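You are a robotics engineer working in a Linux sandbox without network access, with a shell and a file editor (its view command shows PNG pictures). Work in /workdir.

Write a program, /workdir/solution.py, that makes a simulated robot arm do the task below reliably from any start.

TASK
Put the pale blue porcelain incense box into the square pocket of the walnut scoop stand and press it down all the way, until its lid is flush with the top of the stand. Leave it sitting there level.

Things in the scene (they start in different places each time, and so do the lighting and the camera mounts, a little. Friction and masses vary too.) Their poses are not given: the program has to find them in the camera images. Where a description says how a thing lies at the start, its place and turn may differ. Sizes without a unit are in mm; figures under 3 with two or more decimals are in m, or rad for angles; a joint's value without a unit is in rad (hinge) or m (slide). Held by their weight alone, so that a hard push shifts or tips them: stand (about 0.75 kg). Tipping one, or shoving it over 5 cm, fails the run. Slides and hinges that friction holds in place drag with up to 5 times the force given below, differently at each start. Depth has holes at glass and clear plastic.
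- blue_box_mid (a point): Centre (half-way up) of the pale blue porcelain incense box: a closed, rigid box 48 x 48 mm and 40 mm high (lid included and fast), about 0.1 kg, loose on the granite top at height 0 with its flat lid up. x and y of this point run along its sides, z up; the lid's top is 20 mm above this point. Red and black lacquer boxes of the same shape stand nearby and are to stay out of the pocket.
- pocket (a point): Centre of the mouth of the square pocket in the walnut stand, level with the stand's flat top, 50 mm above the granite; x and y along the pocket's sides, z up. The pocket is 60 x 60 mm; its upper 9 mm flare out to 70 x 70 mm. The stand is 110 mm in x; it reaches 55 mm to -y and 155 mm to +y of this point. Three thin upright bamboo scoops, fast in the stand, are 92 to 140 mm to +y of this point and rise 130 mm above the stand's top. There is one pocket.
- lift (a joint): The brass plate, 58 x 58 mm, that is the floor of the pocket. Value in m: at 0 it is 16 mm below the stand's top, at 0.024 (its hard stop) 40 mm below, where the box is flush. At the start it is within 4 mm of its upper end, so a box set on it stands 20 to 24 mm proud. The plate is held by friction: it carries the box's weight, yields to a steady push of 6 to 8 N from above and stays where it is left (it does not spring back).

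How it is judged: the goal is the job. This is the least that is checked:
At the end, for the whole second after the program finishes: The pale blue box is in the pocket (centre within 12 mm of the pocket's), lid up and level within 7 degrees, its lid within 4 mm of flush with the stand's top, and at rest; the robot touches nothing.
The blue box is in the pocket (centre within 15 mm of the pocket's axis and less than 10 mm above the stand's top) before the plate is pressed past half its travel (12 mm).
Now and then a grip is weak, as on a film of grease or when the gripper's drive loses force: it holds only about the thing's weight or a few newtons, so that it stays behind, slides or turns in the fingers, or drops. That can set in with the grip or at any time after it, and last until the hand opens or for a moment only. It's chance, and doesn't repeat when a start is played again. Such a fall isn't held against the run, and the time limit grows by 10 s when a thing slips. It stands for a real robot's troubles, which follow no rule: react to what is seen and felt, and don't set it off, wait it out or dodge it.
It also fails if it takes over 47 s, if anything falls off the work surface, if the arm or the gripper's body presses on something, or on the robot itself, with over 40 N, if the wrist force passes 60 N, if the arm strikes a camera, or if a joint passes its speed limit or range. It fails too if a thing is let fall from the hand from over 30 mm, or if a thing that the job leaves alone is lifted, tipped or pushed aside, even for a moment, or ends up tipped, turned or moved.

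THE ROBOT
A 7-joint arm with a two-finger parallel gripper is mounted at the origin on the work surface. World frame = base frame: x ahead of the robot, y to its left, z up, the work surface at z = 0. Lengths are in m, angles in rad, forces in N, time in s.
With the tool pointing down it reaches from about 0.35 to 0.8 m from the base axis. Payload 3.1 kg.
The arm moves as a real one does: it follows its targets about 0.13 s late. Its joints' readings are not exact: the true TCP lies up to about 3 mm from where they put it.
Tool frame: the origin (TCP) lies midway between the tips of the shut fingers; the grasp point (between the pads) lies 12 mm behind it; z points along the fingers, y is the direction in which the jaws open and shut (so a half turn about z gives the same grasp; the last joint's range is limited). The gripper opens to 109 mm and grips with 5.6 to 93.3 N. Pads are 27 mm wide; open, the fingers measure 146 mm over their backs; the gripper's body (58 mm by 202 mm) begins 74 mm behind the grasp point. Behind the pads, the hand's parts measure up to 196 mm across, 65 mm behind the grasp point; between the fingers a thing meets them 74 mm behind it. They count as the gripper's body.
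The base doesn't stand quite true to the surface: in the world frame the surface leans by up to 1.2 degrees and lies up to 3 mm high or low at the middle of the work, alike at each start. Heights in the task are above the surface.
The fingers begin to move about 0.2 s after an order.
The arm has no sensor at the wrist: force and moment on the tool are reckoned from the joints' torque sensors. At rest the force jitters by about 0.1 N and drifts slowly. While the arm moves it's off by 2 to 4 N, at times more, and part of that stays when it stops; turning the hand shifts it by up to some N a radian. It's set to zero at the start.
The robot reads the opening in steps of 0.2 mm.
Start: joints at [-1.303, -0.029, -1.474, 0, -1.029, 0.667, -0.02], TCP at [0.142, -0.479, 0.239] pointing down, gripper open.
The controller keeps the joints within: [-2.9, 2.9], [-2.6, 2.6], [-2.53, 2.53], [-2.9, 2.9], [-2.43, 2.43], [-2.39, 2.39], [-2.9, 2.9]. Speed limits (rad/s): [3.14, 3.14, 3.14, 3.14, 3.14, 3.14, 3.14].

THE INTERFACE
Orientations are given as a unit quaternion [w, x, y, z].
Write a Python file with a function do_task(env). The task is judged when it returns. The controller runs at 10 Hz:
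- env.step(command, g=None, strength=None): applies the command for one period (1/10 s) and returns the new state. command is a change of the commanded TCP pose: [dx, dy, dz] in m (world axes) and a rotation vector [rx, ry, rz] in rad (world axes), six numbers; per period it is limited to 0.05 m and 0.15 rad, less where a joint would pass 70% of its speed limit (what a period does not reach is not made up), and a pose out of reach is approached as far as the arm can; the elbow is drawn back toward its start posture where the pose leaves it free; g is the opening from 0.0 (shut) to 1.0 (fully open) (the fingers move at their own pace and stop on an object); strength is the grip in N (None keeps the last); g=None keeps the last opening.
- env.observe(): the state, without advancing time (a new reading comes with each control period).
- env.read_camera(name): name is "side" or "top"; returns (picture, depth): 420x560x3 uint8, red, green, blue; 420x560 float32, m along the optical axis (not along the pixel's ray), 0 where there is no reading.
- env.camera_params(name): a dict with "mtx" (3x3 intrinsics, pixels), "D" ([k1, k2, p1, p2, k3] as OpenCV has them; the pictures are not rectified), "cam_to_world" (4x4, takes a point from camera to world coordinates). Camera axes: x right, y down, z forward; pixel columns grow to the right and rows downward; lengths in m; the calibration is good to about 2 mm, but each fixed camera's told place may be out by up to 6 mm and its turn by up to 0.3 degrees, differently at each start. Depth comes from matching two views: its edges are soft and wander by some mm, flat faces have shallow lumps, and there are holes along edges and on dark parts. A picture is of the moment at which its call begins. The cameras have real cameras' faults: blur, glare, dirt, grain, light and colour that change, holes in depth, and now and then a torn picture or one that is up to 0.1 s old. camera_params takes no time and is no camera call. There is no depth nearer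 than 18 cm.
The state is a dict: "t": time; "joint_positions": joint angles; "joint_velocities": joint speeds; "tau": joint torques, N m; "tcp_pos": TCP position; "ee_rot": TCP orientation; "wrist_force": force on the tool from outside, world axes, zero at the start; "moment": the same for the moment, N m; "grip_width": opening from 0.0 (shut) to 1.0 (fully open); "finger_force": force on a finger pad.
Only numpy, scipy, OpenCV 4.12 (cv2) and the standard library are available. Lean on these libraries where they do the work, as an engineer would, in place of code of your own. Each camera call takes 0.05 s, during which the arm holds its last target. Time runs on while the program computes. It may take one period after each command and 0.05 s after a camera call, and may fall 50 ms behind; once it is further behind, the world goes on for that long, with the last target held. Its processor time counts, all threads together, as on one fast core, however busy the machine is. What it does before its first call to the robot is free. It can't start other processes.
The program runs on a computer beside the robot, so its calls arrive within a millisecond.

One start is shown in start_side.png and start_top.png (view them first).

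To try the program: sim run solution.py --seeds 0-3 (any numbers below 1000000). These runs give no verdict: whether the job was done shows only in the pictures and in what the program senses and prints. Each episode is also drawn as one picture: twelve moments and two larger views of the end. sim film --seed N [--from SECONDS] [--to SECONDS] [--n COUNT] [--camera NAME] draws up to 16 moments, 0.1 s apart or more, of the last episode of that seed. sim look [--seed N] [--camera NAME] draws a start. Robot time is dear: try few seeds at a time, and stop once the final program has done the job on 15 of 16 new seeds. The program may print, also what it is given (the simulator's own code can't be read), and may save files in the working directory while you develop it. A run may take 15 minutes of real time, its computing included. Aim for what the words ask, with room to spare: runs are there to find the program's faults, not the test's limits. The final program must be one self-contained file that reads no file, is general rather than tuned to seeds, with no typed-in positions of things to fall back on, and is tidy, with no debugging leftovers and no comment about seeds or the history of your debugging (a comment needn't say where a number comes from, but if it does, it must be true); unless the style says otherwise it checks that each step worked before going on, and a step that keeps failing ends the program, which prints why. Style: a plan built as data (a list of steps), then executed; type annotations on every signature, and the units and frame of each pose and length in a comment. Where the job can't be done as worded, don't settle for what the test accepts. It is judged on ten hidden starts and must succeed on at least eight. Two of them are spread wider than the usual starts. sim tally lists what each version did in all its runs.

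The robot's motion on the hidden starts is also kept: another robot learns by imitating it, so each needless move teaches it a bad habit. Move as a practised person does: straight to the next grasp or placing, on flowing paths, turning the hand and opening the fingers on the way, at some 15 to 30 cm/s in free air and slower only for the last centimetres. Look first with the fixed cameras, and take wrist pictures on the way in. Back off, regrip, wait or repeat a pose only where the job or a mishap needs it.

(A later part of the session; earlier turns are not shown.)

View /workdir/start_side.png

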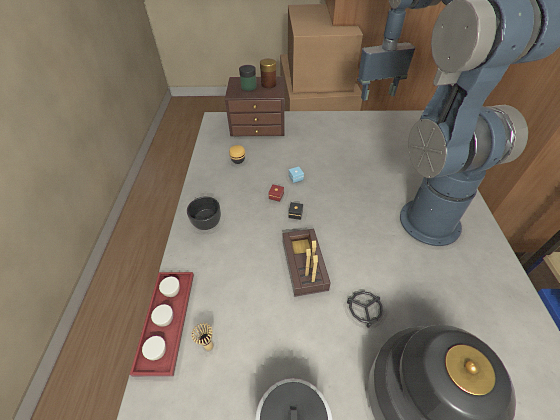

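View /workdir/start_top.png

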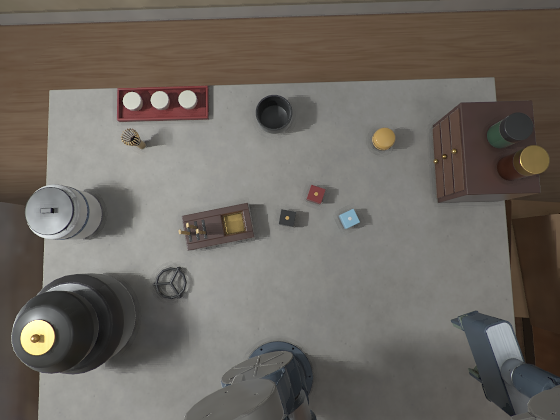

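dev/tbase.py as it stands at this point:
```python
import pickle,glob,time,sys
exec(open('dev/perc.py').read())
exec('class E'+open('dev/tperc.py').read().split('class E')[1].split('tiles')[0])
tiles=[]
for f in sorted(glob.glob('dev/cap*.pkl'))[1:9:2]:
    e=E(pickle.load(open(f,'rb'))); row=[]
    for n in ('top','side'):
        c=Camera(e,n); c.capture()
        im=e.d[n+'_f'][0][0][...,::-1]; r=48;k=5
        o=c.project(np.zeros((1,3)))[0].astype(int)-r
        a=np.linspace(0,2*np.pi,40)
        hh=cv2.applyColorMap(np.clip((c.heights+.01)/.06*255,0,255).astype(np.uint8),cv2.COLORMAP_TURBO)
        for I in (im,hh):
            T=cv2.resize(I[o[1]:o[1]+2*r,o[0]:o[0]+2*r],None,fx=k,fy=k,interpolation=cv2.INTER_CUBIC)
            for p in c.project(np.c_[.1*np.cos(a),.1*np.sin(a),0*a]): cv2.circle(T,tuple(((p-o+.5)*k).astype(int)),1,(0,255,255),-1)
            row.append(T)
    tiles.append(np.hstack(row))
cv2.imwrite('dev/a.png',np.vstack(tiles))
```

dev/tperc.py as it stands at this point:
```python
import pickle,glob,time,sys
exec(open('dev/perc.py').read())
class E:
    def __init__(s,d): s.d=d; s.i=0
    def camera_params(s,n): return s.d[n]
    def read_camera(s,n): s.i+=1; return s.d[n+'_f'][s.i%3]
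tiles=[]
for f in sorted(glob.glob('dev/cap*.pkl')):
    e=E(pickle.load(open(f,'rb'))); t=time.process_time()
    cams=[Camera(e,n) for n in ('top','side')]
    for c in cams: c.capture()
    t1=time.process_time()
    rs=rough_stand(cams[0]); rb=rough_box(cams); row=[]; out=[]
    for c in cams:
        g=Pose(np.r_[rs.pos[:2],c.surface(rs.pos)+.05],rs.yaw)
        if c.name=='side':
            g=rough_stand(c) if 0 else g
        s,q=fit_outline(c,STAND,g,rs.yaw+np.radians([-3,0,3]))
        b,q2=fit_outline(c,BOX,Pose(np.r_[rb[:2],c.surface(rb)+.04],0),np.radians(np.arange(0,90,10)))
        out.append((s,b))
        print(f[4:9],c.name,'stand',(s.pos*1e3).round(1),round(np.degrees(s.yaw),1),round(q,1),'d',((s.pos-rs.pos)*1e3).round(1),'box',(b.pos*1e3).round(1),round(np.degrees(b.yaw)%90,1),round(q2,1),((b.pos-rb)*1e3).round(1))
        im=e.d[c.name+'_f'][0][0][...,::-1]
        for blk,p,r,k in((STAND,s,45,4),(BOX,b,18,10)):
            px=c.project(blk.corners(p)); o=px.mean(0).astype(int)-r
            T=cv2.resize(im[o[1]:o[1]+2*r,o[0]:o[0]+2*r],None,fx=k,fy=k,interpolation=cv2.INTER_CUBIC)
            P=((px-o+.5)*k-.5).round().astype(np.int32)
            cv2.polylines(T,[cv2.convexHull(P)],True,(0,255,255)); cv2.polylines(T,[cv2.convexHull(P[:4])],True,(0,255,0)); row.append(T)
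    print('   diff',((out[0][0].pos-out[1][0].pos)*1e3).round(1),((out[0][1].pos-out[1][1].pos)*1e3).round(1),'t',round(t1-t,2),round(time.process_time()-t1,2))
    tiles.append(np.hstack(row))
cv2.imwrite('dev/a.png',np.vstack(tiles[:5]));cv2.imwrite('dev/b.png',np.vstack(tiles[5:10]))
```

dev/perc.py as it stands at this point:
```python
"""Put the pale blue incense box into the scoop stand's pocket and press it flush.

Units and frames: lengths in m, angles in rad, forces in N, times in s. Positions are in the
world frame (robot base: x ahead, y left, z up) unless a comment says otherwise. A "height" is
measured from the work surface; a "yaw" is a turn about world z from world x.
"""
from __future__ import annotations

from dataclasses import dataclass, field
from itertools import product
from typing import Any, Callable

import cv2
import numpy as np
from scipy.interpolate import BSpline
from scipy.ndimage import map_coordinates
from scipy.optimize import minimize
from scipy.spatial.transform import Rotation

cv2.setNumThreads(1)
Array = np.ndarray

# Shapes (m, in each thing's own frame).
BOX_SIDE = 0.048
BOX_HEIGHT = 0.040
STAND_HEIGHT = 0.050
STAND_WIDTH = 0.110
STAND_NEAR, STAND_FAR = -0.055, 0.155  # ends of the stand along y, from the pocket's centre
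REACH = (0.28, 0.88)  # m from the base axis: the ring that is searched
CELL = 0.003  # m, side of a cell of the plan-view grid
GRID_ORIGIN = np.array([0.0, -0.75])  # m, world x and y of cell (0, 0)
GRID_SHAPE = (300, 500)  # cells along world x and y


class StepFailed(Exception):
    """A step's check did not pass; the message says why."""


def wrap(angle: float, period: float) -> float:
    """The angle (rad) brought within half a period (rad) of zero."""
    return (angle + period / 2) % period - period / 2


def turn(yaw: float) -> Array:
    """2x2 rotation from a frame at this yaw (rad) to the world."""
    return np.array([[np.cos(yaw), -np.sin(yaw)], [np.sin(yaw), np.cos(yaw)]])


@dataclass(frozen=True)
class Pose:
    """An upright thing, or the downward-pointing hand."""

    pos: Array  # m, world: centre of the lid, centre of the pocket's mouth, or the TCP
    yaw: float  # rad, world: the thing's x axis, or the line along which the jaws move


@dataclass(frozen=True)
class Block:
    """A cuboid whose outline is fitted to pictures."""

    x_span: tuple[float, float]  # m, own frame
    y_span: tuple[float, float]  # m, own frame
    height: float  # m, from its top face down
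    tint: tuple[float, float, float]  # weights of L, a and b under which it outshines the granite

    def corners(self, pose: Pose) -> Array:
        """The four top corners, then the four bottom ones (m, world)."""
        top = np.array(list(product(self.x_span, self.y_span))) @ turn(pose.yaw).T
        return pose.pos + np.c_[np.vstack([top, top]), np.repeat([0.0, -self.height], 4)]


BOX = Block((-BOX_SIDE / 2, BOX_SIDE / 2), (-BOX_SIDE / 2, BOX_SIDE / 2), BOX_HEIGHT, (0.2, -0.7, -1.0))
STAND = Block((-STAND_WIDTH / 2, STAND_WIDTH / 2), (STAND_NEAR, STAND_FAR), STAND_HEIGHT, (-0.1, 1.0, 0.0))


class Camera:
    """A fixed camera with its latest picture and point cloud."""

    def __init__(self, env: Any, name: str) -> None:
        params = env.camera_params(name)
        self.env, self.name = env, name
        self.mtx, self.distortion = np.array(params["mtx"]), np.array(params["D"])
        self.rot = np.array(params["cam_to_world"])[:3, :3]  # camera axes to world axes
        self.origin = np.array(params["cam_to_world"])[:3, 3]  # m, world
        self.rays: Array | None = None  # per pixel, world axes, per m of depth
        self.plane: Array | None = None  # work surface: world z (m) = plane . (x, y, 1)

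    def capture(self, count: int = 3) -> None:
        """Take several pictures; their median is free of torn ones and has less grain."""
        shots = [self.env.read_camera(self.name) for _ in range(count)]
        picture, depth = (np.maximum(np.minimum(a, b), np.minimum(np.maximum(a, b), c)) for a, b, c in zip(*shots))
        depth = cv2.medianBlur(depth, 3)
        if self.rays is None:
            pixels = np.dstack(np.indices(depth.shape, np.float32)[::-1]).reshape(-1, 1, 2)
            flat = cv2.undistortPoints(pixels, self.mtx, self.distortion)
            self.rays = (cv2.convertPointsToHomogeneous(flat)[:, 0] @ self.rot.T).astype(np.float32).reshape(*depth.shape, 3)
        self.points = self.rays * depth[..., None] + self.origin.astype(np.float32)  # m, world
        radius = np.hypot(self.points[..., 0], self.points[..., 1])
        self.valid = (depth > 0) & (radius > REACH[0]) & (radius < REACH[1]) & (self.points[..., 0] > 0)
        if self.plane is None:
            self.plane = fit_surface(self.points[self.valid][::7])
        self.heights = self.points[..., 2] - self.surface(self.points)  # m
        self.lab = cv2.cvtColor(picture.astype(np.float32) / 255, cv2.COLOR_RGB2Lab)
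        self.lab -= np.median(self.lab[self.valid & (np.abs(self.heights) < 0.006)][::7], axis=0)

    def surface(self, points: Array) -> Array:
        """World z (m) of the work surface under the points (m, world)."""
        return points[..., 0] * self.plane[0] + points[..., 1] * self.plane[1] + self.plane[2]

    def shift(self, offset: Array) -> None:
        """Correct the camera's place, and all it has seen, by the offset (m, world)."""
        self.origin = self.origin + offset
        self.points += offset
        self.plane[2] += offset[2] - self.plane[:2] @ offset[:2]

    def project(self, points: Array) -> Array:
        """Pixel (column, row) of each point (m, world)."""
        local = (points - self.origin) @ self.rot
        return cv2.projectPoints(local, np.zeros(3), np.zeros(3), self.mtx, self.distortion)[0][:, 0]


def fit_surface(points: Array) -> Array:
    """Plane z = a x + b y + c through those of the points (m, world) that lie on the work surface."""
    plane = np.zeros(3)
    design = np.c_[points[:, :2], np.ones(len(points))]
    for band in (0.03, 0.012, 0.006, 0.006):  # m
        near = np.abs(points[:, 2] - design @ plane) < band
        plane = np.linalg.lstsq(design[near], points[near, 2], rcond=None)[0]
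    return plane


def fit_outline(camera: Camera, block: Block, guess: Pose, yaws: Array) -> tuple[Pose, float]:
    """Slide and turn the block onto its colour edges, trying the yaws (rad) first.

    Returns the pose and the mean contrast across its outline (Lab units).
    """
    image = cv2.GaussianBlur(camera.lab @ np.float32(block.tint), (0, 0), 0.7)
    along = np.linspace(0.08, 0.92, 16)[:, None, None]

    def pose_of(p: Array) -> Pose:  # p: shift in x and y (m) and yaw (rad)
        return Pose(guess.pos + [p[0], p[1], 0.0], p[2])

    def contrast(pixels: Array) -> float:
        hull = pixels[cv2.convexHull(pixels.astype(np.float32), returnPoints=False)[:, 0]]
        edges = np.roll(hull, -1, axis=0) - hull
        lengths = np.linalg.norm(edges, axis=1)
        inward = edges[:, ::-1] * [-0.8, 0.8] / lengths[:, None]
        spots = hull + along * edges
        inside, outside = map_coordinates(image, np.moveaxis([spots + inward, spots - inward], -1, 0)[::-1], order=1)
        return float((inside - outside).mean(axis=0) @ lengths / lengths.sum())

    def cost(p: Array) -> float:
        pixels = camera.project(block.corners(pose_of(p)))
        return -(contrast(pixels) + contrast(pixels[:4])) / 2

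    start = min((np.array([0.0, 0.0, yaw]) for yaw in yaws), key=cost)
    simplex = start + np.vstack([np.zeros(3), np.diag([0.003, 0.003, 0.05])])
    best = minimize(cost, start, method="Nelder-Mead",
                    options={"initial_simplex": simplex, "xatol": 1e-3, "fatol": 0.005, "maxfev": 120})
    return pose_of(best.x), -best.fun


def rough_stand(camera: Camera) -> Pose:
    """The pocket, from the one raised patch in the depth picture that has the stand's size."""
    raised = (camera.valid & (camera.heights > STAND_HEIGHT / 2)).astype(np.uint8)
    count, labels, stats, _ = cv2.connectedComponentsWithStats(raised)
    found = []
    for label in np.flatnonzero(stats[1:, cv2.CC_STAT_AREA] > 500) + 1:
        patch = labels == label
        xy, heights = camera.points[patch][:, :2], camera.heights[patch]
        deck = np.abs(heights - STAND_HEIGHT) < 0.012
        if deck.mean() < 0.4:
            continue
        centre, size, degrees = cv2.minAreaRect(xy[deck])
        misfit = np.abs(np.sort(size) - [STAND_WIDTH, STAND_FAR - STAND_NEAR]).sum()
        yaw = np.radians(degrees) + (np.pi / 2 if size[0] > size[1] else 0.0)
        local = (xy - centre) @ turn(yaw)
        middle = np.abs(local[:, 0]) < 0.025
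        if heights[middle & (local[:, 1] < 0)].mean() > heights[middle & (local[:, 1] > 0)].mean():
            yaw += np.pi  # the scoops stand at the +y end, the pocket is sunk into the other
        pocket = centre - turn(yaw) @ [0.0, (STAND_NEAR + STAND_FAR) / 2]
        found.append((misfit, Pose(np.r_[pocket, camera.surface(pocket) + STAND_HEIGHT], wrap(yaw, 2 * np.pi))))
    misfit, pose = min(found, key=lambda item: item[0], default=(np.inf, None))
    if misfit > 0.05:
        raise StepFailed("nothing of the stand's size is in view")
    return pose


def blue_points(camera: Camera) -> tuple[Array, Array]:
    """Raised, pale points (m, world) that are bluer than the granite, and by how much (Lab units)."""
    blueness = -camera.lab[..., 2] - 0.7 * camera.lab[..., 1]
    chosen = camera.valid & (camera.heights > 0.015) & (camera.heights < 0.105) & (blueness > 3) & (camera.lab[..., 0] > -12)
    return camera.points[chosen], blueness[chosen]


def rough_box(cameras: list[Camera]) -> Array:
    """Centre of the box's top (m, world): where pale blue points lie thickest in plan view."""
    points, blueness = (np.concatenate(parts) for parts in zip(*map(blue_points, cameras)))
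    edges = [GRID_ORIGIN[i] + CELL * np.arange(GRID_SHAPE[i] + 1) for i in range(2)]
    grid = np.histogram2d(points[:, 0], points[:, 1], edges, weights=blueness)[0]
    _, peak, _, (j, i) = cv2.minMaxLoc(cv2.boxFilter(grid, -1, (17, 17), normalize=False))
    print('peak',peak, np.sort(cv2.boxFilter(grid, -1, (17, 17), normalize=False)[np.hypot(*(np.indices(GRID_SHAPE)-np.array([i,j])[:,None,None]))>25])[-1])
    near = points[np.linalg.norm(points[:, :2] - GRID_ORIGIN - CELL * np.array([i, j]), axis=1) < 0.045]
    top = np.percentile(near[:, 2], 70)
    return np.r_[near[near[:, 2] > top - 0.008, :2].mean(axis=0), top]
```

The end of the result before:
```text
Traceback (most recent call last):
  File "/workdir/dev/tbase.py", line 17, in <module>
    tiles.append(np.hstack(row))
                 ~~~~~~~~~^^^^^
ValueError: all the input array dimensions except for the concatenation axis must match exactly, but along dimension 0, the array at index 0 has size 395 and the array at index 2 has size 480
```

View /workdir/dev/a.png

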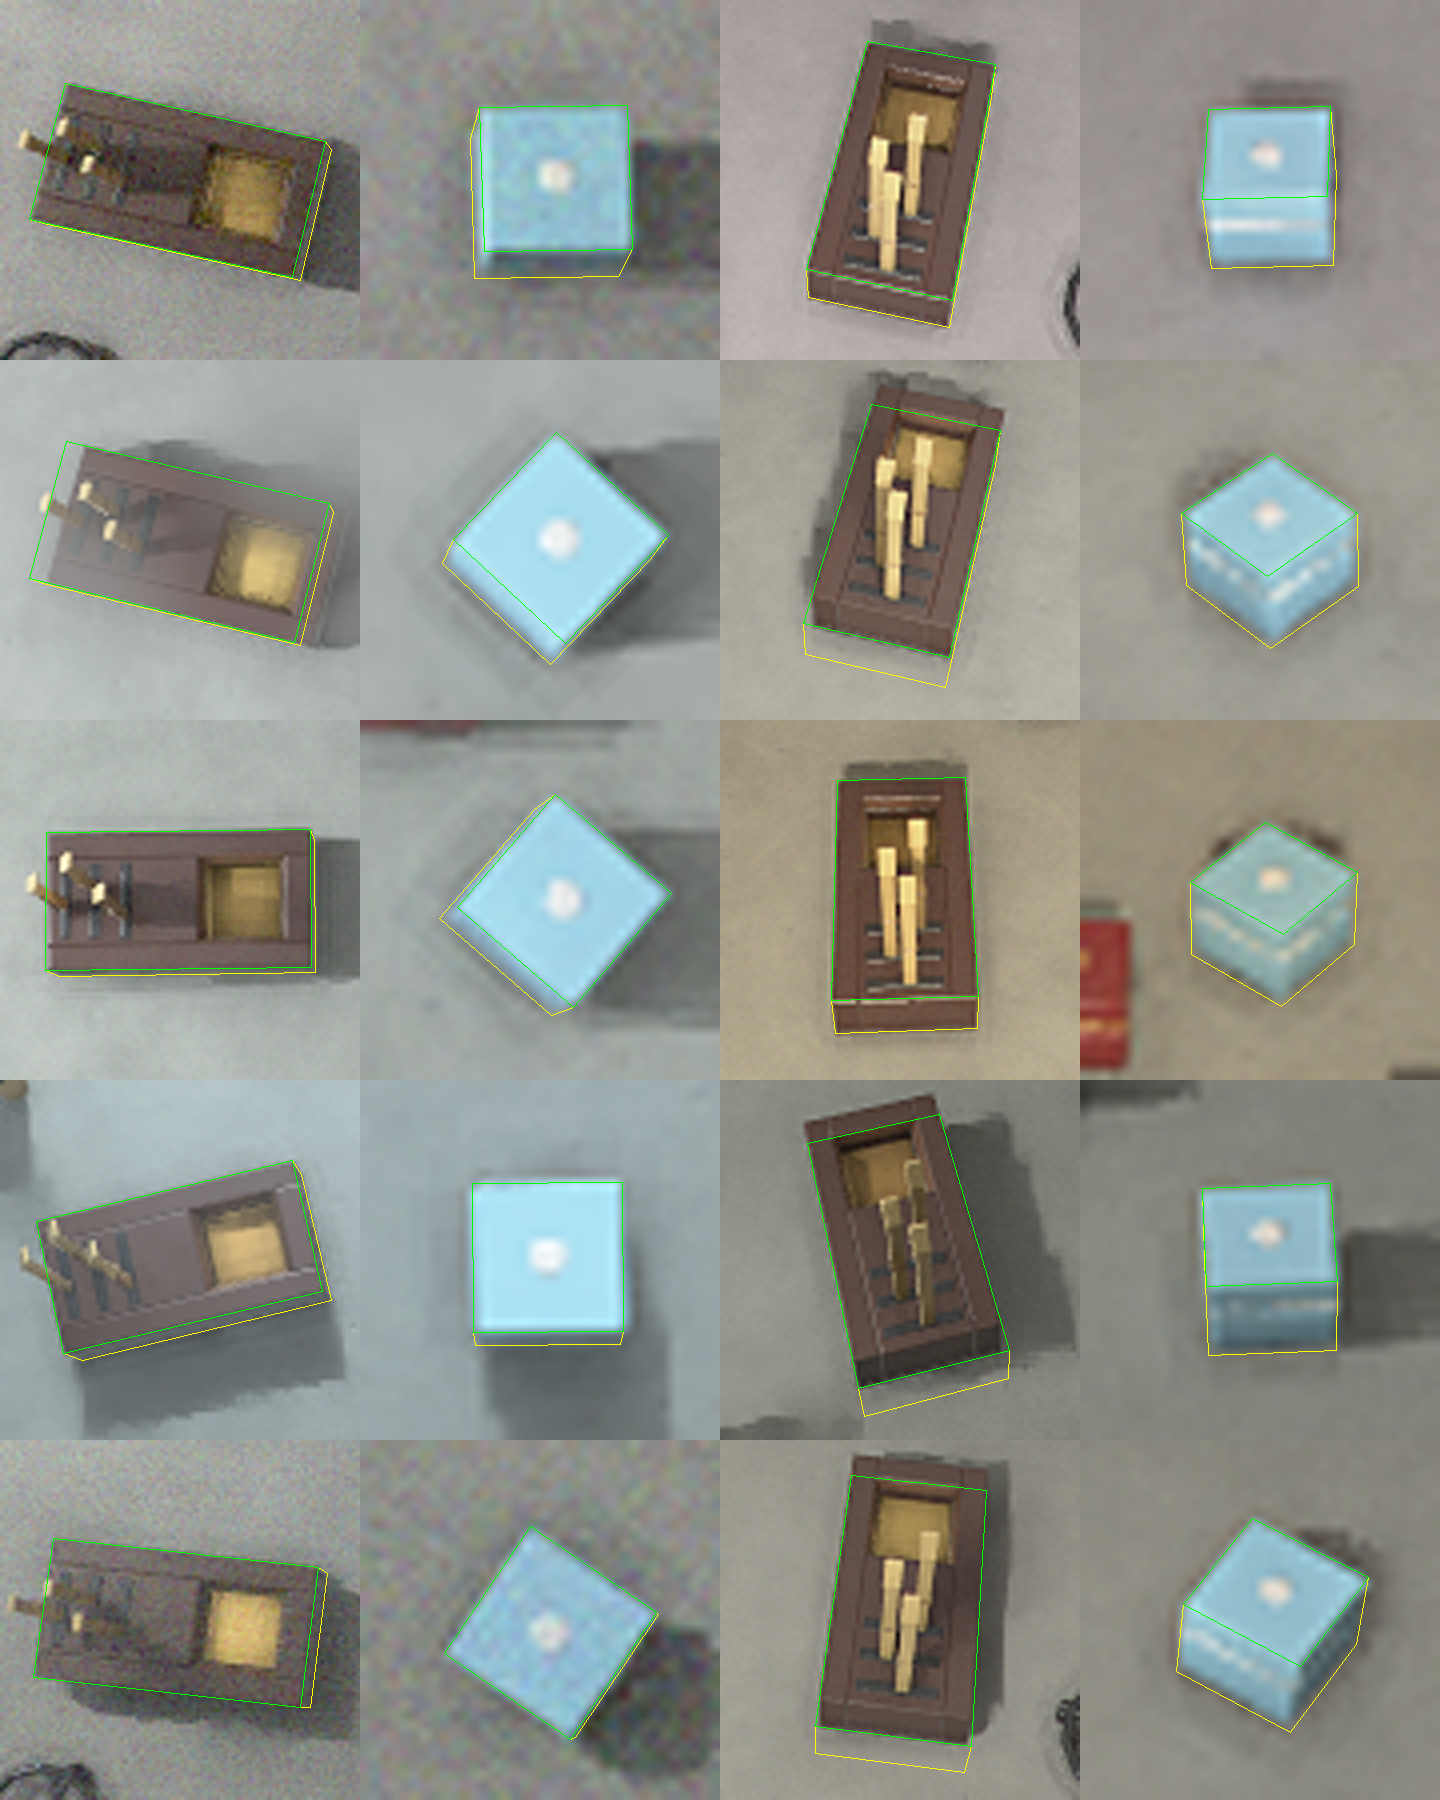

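```bash
cd /workdir; sed -i 's/T=cv2.resize(I\[/I=cv2.copyMakeBorder(I,0,60,0,0,0); T=cv2.resize(I[/' dev/tbase.py; python dev/tbase.py
```

View /workdir/dev/a.png

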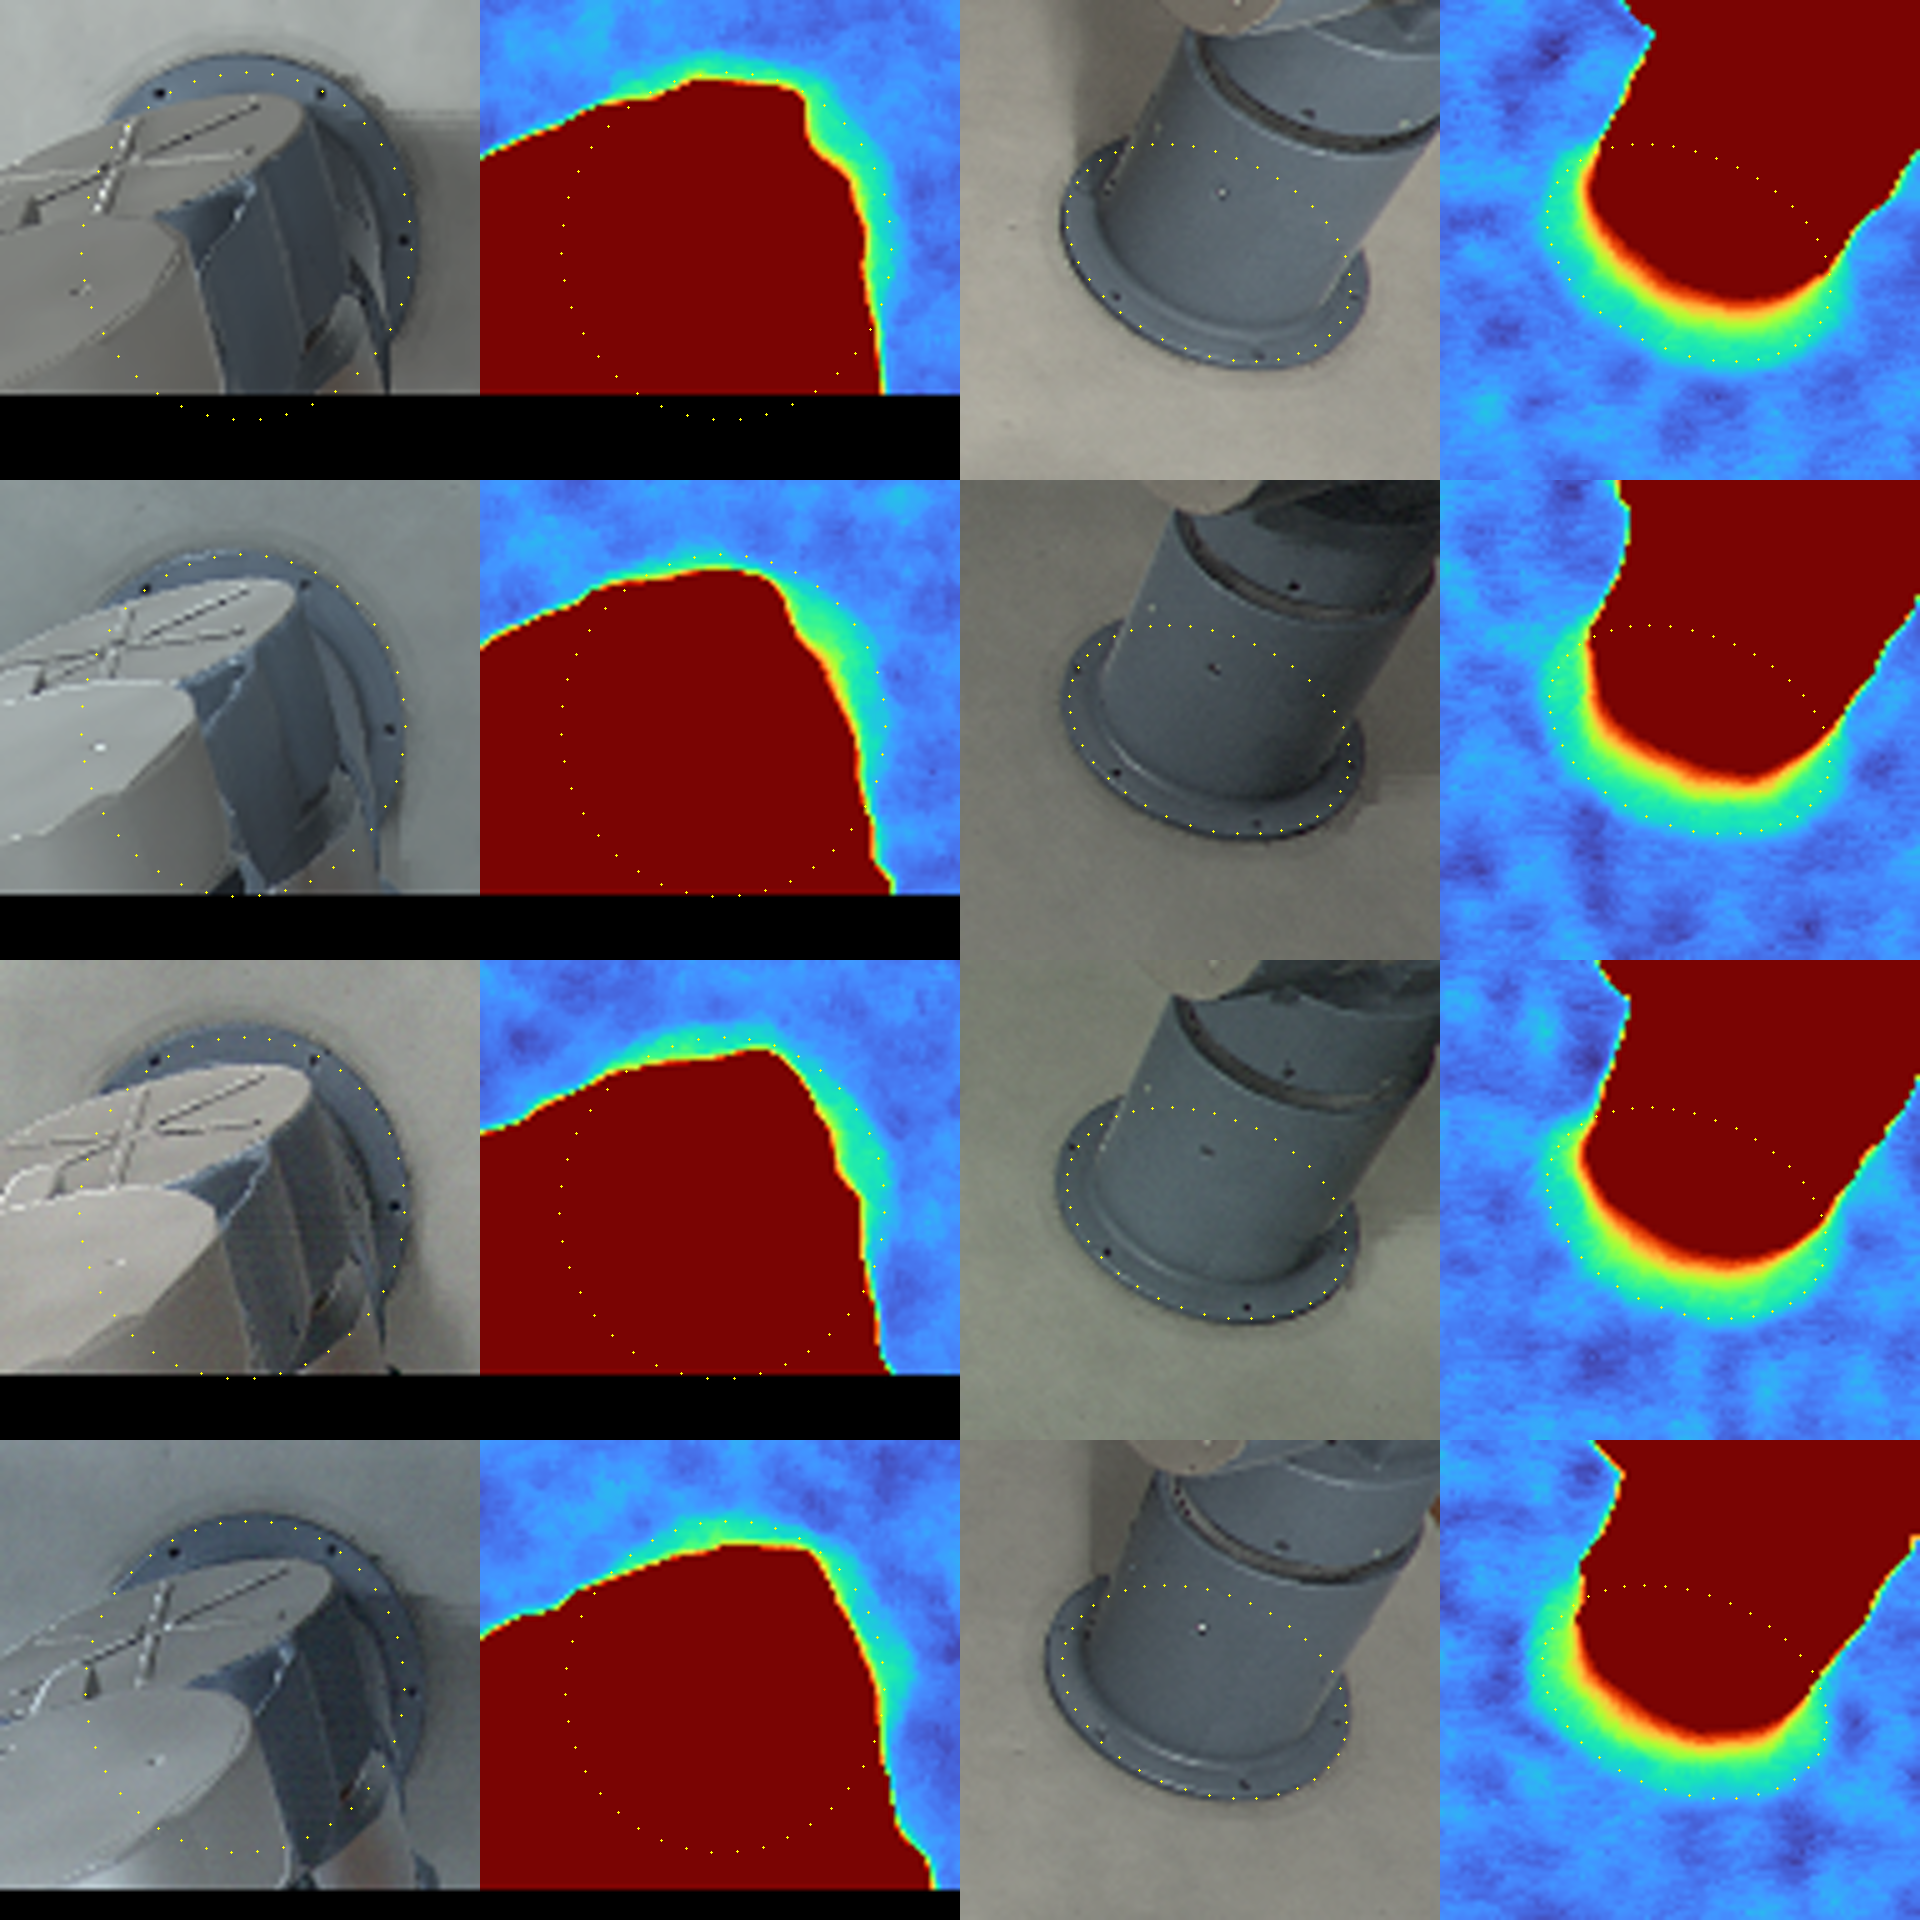

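```bash
cd /workdir; python - <<'E'
s=open('dev/perc.py').read()
a=s.index('@dataclass(frozen=True)\nclass Block'); b=s.index('class Camera')
s=s[:a]+'''@dataclass(frozen=True)
class Prism:
    """An upright convex shape whose outline is fitted to pictures."""

    footprint: Array  # m, own frame: x and y of its corners
    height: float  # m, from its top face down
    tint: tuple[float, float, float]  # weights of L, a and b under which it outshines the granite

    def corners(self, pose: Pose) -> Array:
        """The top corners, then the bottom ones (m, world)."""
        top = self.footprint @ turn(pose.yaw).T
        return pose.pos + np.c_[np.vstack([top, top]), np.repeat([0.0, -self.height], len(top))]


BOX = Prism(np.array(list(product((-1, 1), (-1, 1)))) * BOX_SIDE / 2, BOX_HEIGHT, (0.2, -0.7, -1.0))
STAND = Prism(np.array(list(product((-STAND_WIDTH / 2, STAND_WIDTH / 2), (STAND_NEAR, STAND_FAR)))),
              STAND_HEIGHT, (-0.15, 1.0, 0.0))
FLANGE = Prism(np.array([turn(a)[:, 0] for a in np.linspace(0, 2 * np.pi, 36, endpoint=False)]) * 0.105,
               0.010, (-0.3, 0.0, -1.0))


'''+s[b:]
a=s.index('def fit_outline'); b=s.index('def rough_stand')
s=s[:a]+'''def fit_outline(camera: Camera, shape: Prism, guess: Pose, yaws: Array) -> tuple[Pose, float, float]:
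    """Slide and turn the shape onto its colour edges, near the guess and from the best of the yaws (rad).

    Returns the pose, the mean contrast across its outline (Lab units) and the share of the outline in view.
    """
    image = cv2.GaussianBlur(camera.lab @ np.float32(shape.tint), (0, 0), 0.7)
    in_view = (camera.points[..., 2] < guess.pos[2] + 0.02) | ~camera.has_depth
    count = len(shape.footprint)
    along = np.linspace(0.08, 0.92, 72 // count)[:, None, None]

    def pose_of(p: Array) -> Pose:  # p: shift in x and y (m) and yaw (rad)
        return Pose(guess.pos + [p[0], p[1], 0.0], p[2])

    def sample(picture: Array, spots: Array) -> Array:  # spots: pixel (column, row) along the last axis
        return map_coordinates(picture, [spots[..., 1], spots[..., 0]], order=1, output=float)

    def contrast(pixels: Array) -> Array:
        hull = pixels[cv2.convexHull(pixels.astype(np.float32), returnPoints=False)[:, 0]]
        edges = np.roll(hull, -1, axis=0) - hull
        lengths = np.linalg.norm(edges, axis=1)
        inward = edges[:, ::-1] * [-0.8, 0.8] / lengths[:, None]
        spots = hull + along * edges
        weights = sample(in_view, spots) * lengths / (lengths.sum() * len(along))
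        return np.array([np.sum(weights * (sample(image, spots + inward) - sample(image, spots - inward))), weights.sum()])

    def score(p: Array) -> Array:
        pixels = camera.project(shape.corners(pose_of(p)))
        return 0.6 * contrast(pixels) + 0.4 * contrast(pixels[:count])

    def cost(p: Array) -> float:
        return -score(p)[0]

    best = np.array([0.0, 0.0, guess.yaw])
    shifts = np.arange(-0.018, 0.019, 0.003)
    for axis, values in ((1, shifts), (0, shifts), (2, yaws)):
        trials = np.tile(best, (len(values), 1))
        trials[:, axis] = values
        best = min(trials, key=cost)
    simplex = best + np.vstack([np.zeros(3), np.diag([0.002, 0.002, 0.04])])
    best = minimize(cost, best, method="Nelder-Mead",
                    options={"initial_simplex": simplex, "xatol": 2e-3, "fatol": 0.005, "maxfev": 70}).x
    total, seen = score(best)
    return pose_of(best), total / max(seen, 1e-3), seen


'''+s[b:]
s=s.replace("        self.valid = (depth > 0) &","        self.has_depth = depth > 0\n        self.valid = self.has_depth &")
s=s.replace("pocket = centre - turn(yaw) @ [0.0, (STAND_NEAR + STAND_FAR) / 2]","""across, lengthwise = np.percentile(xy[deck] @ turn(yaw), [2, 98], axis=0).T
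        pocket = turn(yaw) @ [across.mean(), lengthwise[0] - 0.003 - STAND_NEAR]""")
s=s.replace("    print('peak'","    #print('peak'")
open('dev/perc.py','w').write(s)
t=open('dev/tperc.py').read()
t=t.replace("s,q=fit","s,q,v=fit").replace("b,q2=fit","b,q2,v2=fit").replace("out.append((s,b))","fl,q3,v3=fit_outline(c,FLANGE,Pose(np.r_[0,0,c.plane[2]+FLANGE.height],0),[0]); out.append((s,b,fl)); print('      flange',(fl.pos*1e3).round(1),round(q3,1),np.round([v,v2,v3],2))")
t=t.replace("(BOX,b,18,10))","(BOX,b,18,10),(FLANGE,fl,45,4))").replace("im=e.d[c.name+'_f'][0][0][...,::-1]","im=cv2.copyMakeBorder(e.d[c.name+'_f'][0][0][...,::-1],0,60,0,0,0)").replace("P[:4]","P[:len(P)//2]")
t=t.replace("    tiles.append","    D.append([out[0][i].pos-out[1][i].pos for i in range(3)]); F.append([out[0][2].pos,out[1][2].pos])\n    tiles.append").replace("tiles=[]","tiles=[];D=[];F=[]")
t+='''
D=np.array(D)*1e3;F=np.array(F)*1e3;np.set_printoptions(suppress=True,precision=1,linewidth=150)
print(np.c_[D[:,0],D[:,1],D[:,2]]);print('flange mean',F.mean(0),F.std(0))
for i in (0,1): print(D[:,i].std(0),(D[:,i]-D[:,2]).mean(0),(D[:,i]-D[:,2]).std(0))
print((D[:,0]-D[:,1]).mean(0),(D[:,0]-D[:,1]).std(0))
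'''
open('dev/tperc.py','w').write(t)
E
python dev/tperc.py
```

View /workdir/dev/b.png

```text
      flange [ 10.5 -11.3  10.6] 2.5 [0.99 1.   0.52]
cap0_ top stand [512.7 175.5  50.3] -11.6 4.9 d [-1.2 -0.7  0. ] box [ 687.  -121.4   43.1] 1.8 13.5 [-4.5 -4.8  4.2]
      flange [13.3  9.6  6.7] 6.8 [1.   1.   0.68]
cap0_ side stand [514.4 179.4  47.7] -11.4 6.4 d [ 0.4  3.2 -2.6] box [ 689.9 -114.4   40.4] 2.9 15.4 [-1.7  2.2  1.5]
   diff [-1.6 -3.9  2.6] [-2.9 -7.   2.7] t 0.5 0.32
      flange [8.2 1.7 9.2] 6.6 [0.97 1.   0.52]
cap1_ top stand [510.6 100.7  47.9] -13.9 3.9 d [-1.2 -2.3  0. ] box [ 624.6 -175.3   39.8] 45.9 15.7 [ 3.5 -2.1  1.7]
      flange [ 2.8  7.4 13.7] 8.4 [1.   1.   0.68]
cap1_ side stand [508.7 125.8  50. ] -13.4 4.9 d [-3.1 22.9  2.1] box [ 617.2 -169.2   41.1] 46.2 13.8 [-4.  4.  3.]
   diff [  1.9 -25.1  -2.1] [ 7.5 -6.1 -1.3] t 0.21 0.32
      flange [ 4.6 -5.6 14.2] 7.2 [0.97 1.   0.54]
cap2_ top stand [565.8 101.1  52. ] 2.3 6.5 d [ 0.9 -1.   0. ] box [ 515.7 -229.4   46. ] 49.8 15.8 [ 2.4 -2.9  1.5]
      flange [ 2.9  4.9 12.4] 8.8 [1.   1.   0.68]
cap2_ side stand [565.8 105.   50.7] 2.3 9.0 d [ 0.8  2.9 -1.3] box [ 515.1 -224.8   45.3] 50.4 12.7 [1.8 1.8 0.7]
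   diff [ 0.  -3.8  1.3] [ 0.6 -4.7  0.7] t 0.17 0.32
      flange [-1.4  6.6  3.2] 4.8 [0.97 1.   0.51]
cap3_ top stand [608.9 198.2  41.1] 12.6 4.6 d [-0.3 -2.9  0. ] box [531.  -32.8  32.1] 1.6 14.3 [0.9 4.9 2.1]
      flange [1.1 1.4 6.3] 4.9 [1.   1.   0.68]
cap3_ side stand [612.  186.1  42.3] 12.8 6.7 d [  2.8 -15.    1.2] box [532.8 -44.7  34.9] 0.3 13.7 [ 2.7 -7.   4.9]
   diff [-3.1 12.1 -1.2] [-1.8 11.9 -2.7] t 0.2 0.3
      flange [ 9.4  1.6 13. ] 6.1 [0.98 1.   0.52]
cap4_ top stand [479.6 203.4  52.6] -7.0 3.4 d [-0.4 -5.1  0. ] box [428.7  25.9  43.9] 55.2 17.4 [5.  0.5 2.8]
      flange [-1.8  3.4 12.7] 6.7 [1.   1.   0.68]
cap4_ side stand [473.  202.2  48.2] -6.7 5.9 d [-7.  -6.3 -4.4] box [420.6  22.3  40. ] 55.6 14.2 [-3.2 -3.1 -1.2]
   diff [6.6 1.2 4.4] [8.1 3.6 4. ] t 0.21 0.32
      flange [4.5 2.6 8.3] 7.4 [0.97 1.   0.52]
cap5_ top stand [606.  242.8  48. ] -8.9 5.7 d [1.2 1.  0. ] box [ 409.8 -151.    39.7] 62.5 17.1 [-0.8 -1.7 -0.6]
      flange [ 3.8  2.9 10.3] 6.4 [1.   1.   0.68]
cap5_ side stand [606.2 243.8  47.4] -8.6 7.0 d [ 1.3  2.  -0.6] box [ 412.1 -154.4   41.3] 63.9 12.6 [ 1.5 -5.1  1. ]
   diff [-0.2 -1.   0.6] [-2.3  3.4 -1.6] t 0.2 0.3
      flange [-5.1 -5.3  2.7] 6.1 [0.97 1.   0.51]
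cap6_ top stand [478.6 243.2  38.2] -13.6 3.1 d [ 0.4 -2.4  0. ] box [ 331.4 -359.6   34.5] 86.2 5.4 [-6.4 -3.5 -1.2]
      flange [ 8.5  0.8 12.6] 8.1 [1.   1.   0.68]
cap6_ side stand [489.6 241.1  50.5] -13.2 9.6 d [11.3 -4.5 12.4] box [ 344.5 -355.9   44.7] 85.5 14.8 [6.8 0.2 9. ]
   diff [-11.    2.1 -12.4] [-13.2  -3.7 -10.2] t 0.21 0.32
      flange [ 3.2 -7.  16.7] 5.4 [0.99 1.   0.55]
cap7_ top stand [412.8 120.8  53.7] 0.7 6.3 d [-1.5 -3.5  0. ] box [ 619.5 -233.3   47.7] 50.6 16.0 [ 0.5 -1.9  5.9]
      flange [ 6.3 -3.2  5.3] 6.4 [1.   1.   0.67]
cap7_ side stand [418.3 119.6  44.5] 0.7 6.6 d [ 4.1 -4.7 -9.2] box [ 626.4 -235.    38.9] 49.9 13.4 [ 7.3 -3.6 -2.9]
   diff [-5.5  1.2  9.2] [-6.8  1.7  8.8] t 0.21 0.3
      flange [5.3 0.3 5.5] 7.5 [0.99 1.   0.49]
cap8_ top stand [570.3 214.3  44.3] -11.7 6.3 d [ 1.5 -2.1  0. ] box [ 349.9 -318.    37.1] 42.4 9.4 [-1.1 -1.5  3.9]
      flange [2.2 7.3 3.8] 7.5 [1.   1.   0.68]
cap8_ side stand [569.2 217.7  42.2] -11.7 7.9 d [ 0.4  1.2 -2. ] box [ 349.  -316.8   34.8] 43.4 11.7 [-2.  -0.3  1.6]
   diff [ 1.1 -3.4  2. ] [ 0.9 -1.2  2.3] t 0.22 0.31
      flange [7.5 1.6 3.5] 5.6 [0.98 1.   0.52]
cap9_ top stand [529.6  93.3  42.5] -12.2 5.1 d [ 1.1 -4.1  0. ] box [467.  -38.6  33.5] 16.7 18.8 [-1.2  2.7 -1.3]
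      flange [9.2 1.1 7.1] 6.7 [1.   1.   0.69]
cap9_ side stand [531.8  85.5  47.2] -12.3 7.0 d [  3.3 -11.9   4.7] box [469.4 -46.   38.3] 15.5 13.9 [ 1.2 -4.7  3.5]
   diff [-2.2  7.8 -4.7] [-2.3  7.3 -4.8] t 0.19 0.32
[[ -1.6  -3.9   2.6  -2.9  -7.    2.7  -2.8 -20.9   3.9]
 [  1.9 -25.1  -2.1   7.5  -6.1  -1.3   5.3  -5.7  -4.5]
 [  0.   -3.8   1.3   0.6  -4.7   0.7   1.6 -10.5   1.9]
 [ -3.1  12.1  -1.2  -1.8  11.9  -2.7  -2.5   5.2  -3.2]
 [  6.6   1.2   4.4   8.1   3.6   4.   11.2  -1.7   0.3]
 [ -0.2  -1.    0.6  -2.3   3.4  -1.6   0.7  -0.3  -2. ]
 [-11.    2.1 -12.4 -13.2  -3.7 -10.2 -13.6  -6.1  -9.9]
 [ -5.5   1.2   9.2  -6.8   1.7   8.8  -3.2  -3.7  11.4]
 [  1.1  -3.4   2.    0.9  -1.2   2.3   3.1  -7.1   1.8]
 [ -2.2   7.8  -4.7  -2.3   7.3  -4.8  -1.7   0.5  -3.6]]
flange mean [[ 4.7 -1.5  8.7]
 [ 4.8  3.6  9.1]] [[4.6 5.2 4.7]
 [4.2 3.6 3.4]]
[4.4 9.3 5.5] [-1.2  3.8  0.4] [2.  8.8 2.2]
[5.9 5.9 5. ] [-1.   5.6  0.2] [1.8 3.5 1.9]
[-0.2 -1.8  0.2] [2.2 6.4 1.1]
```

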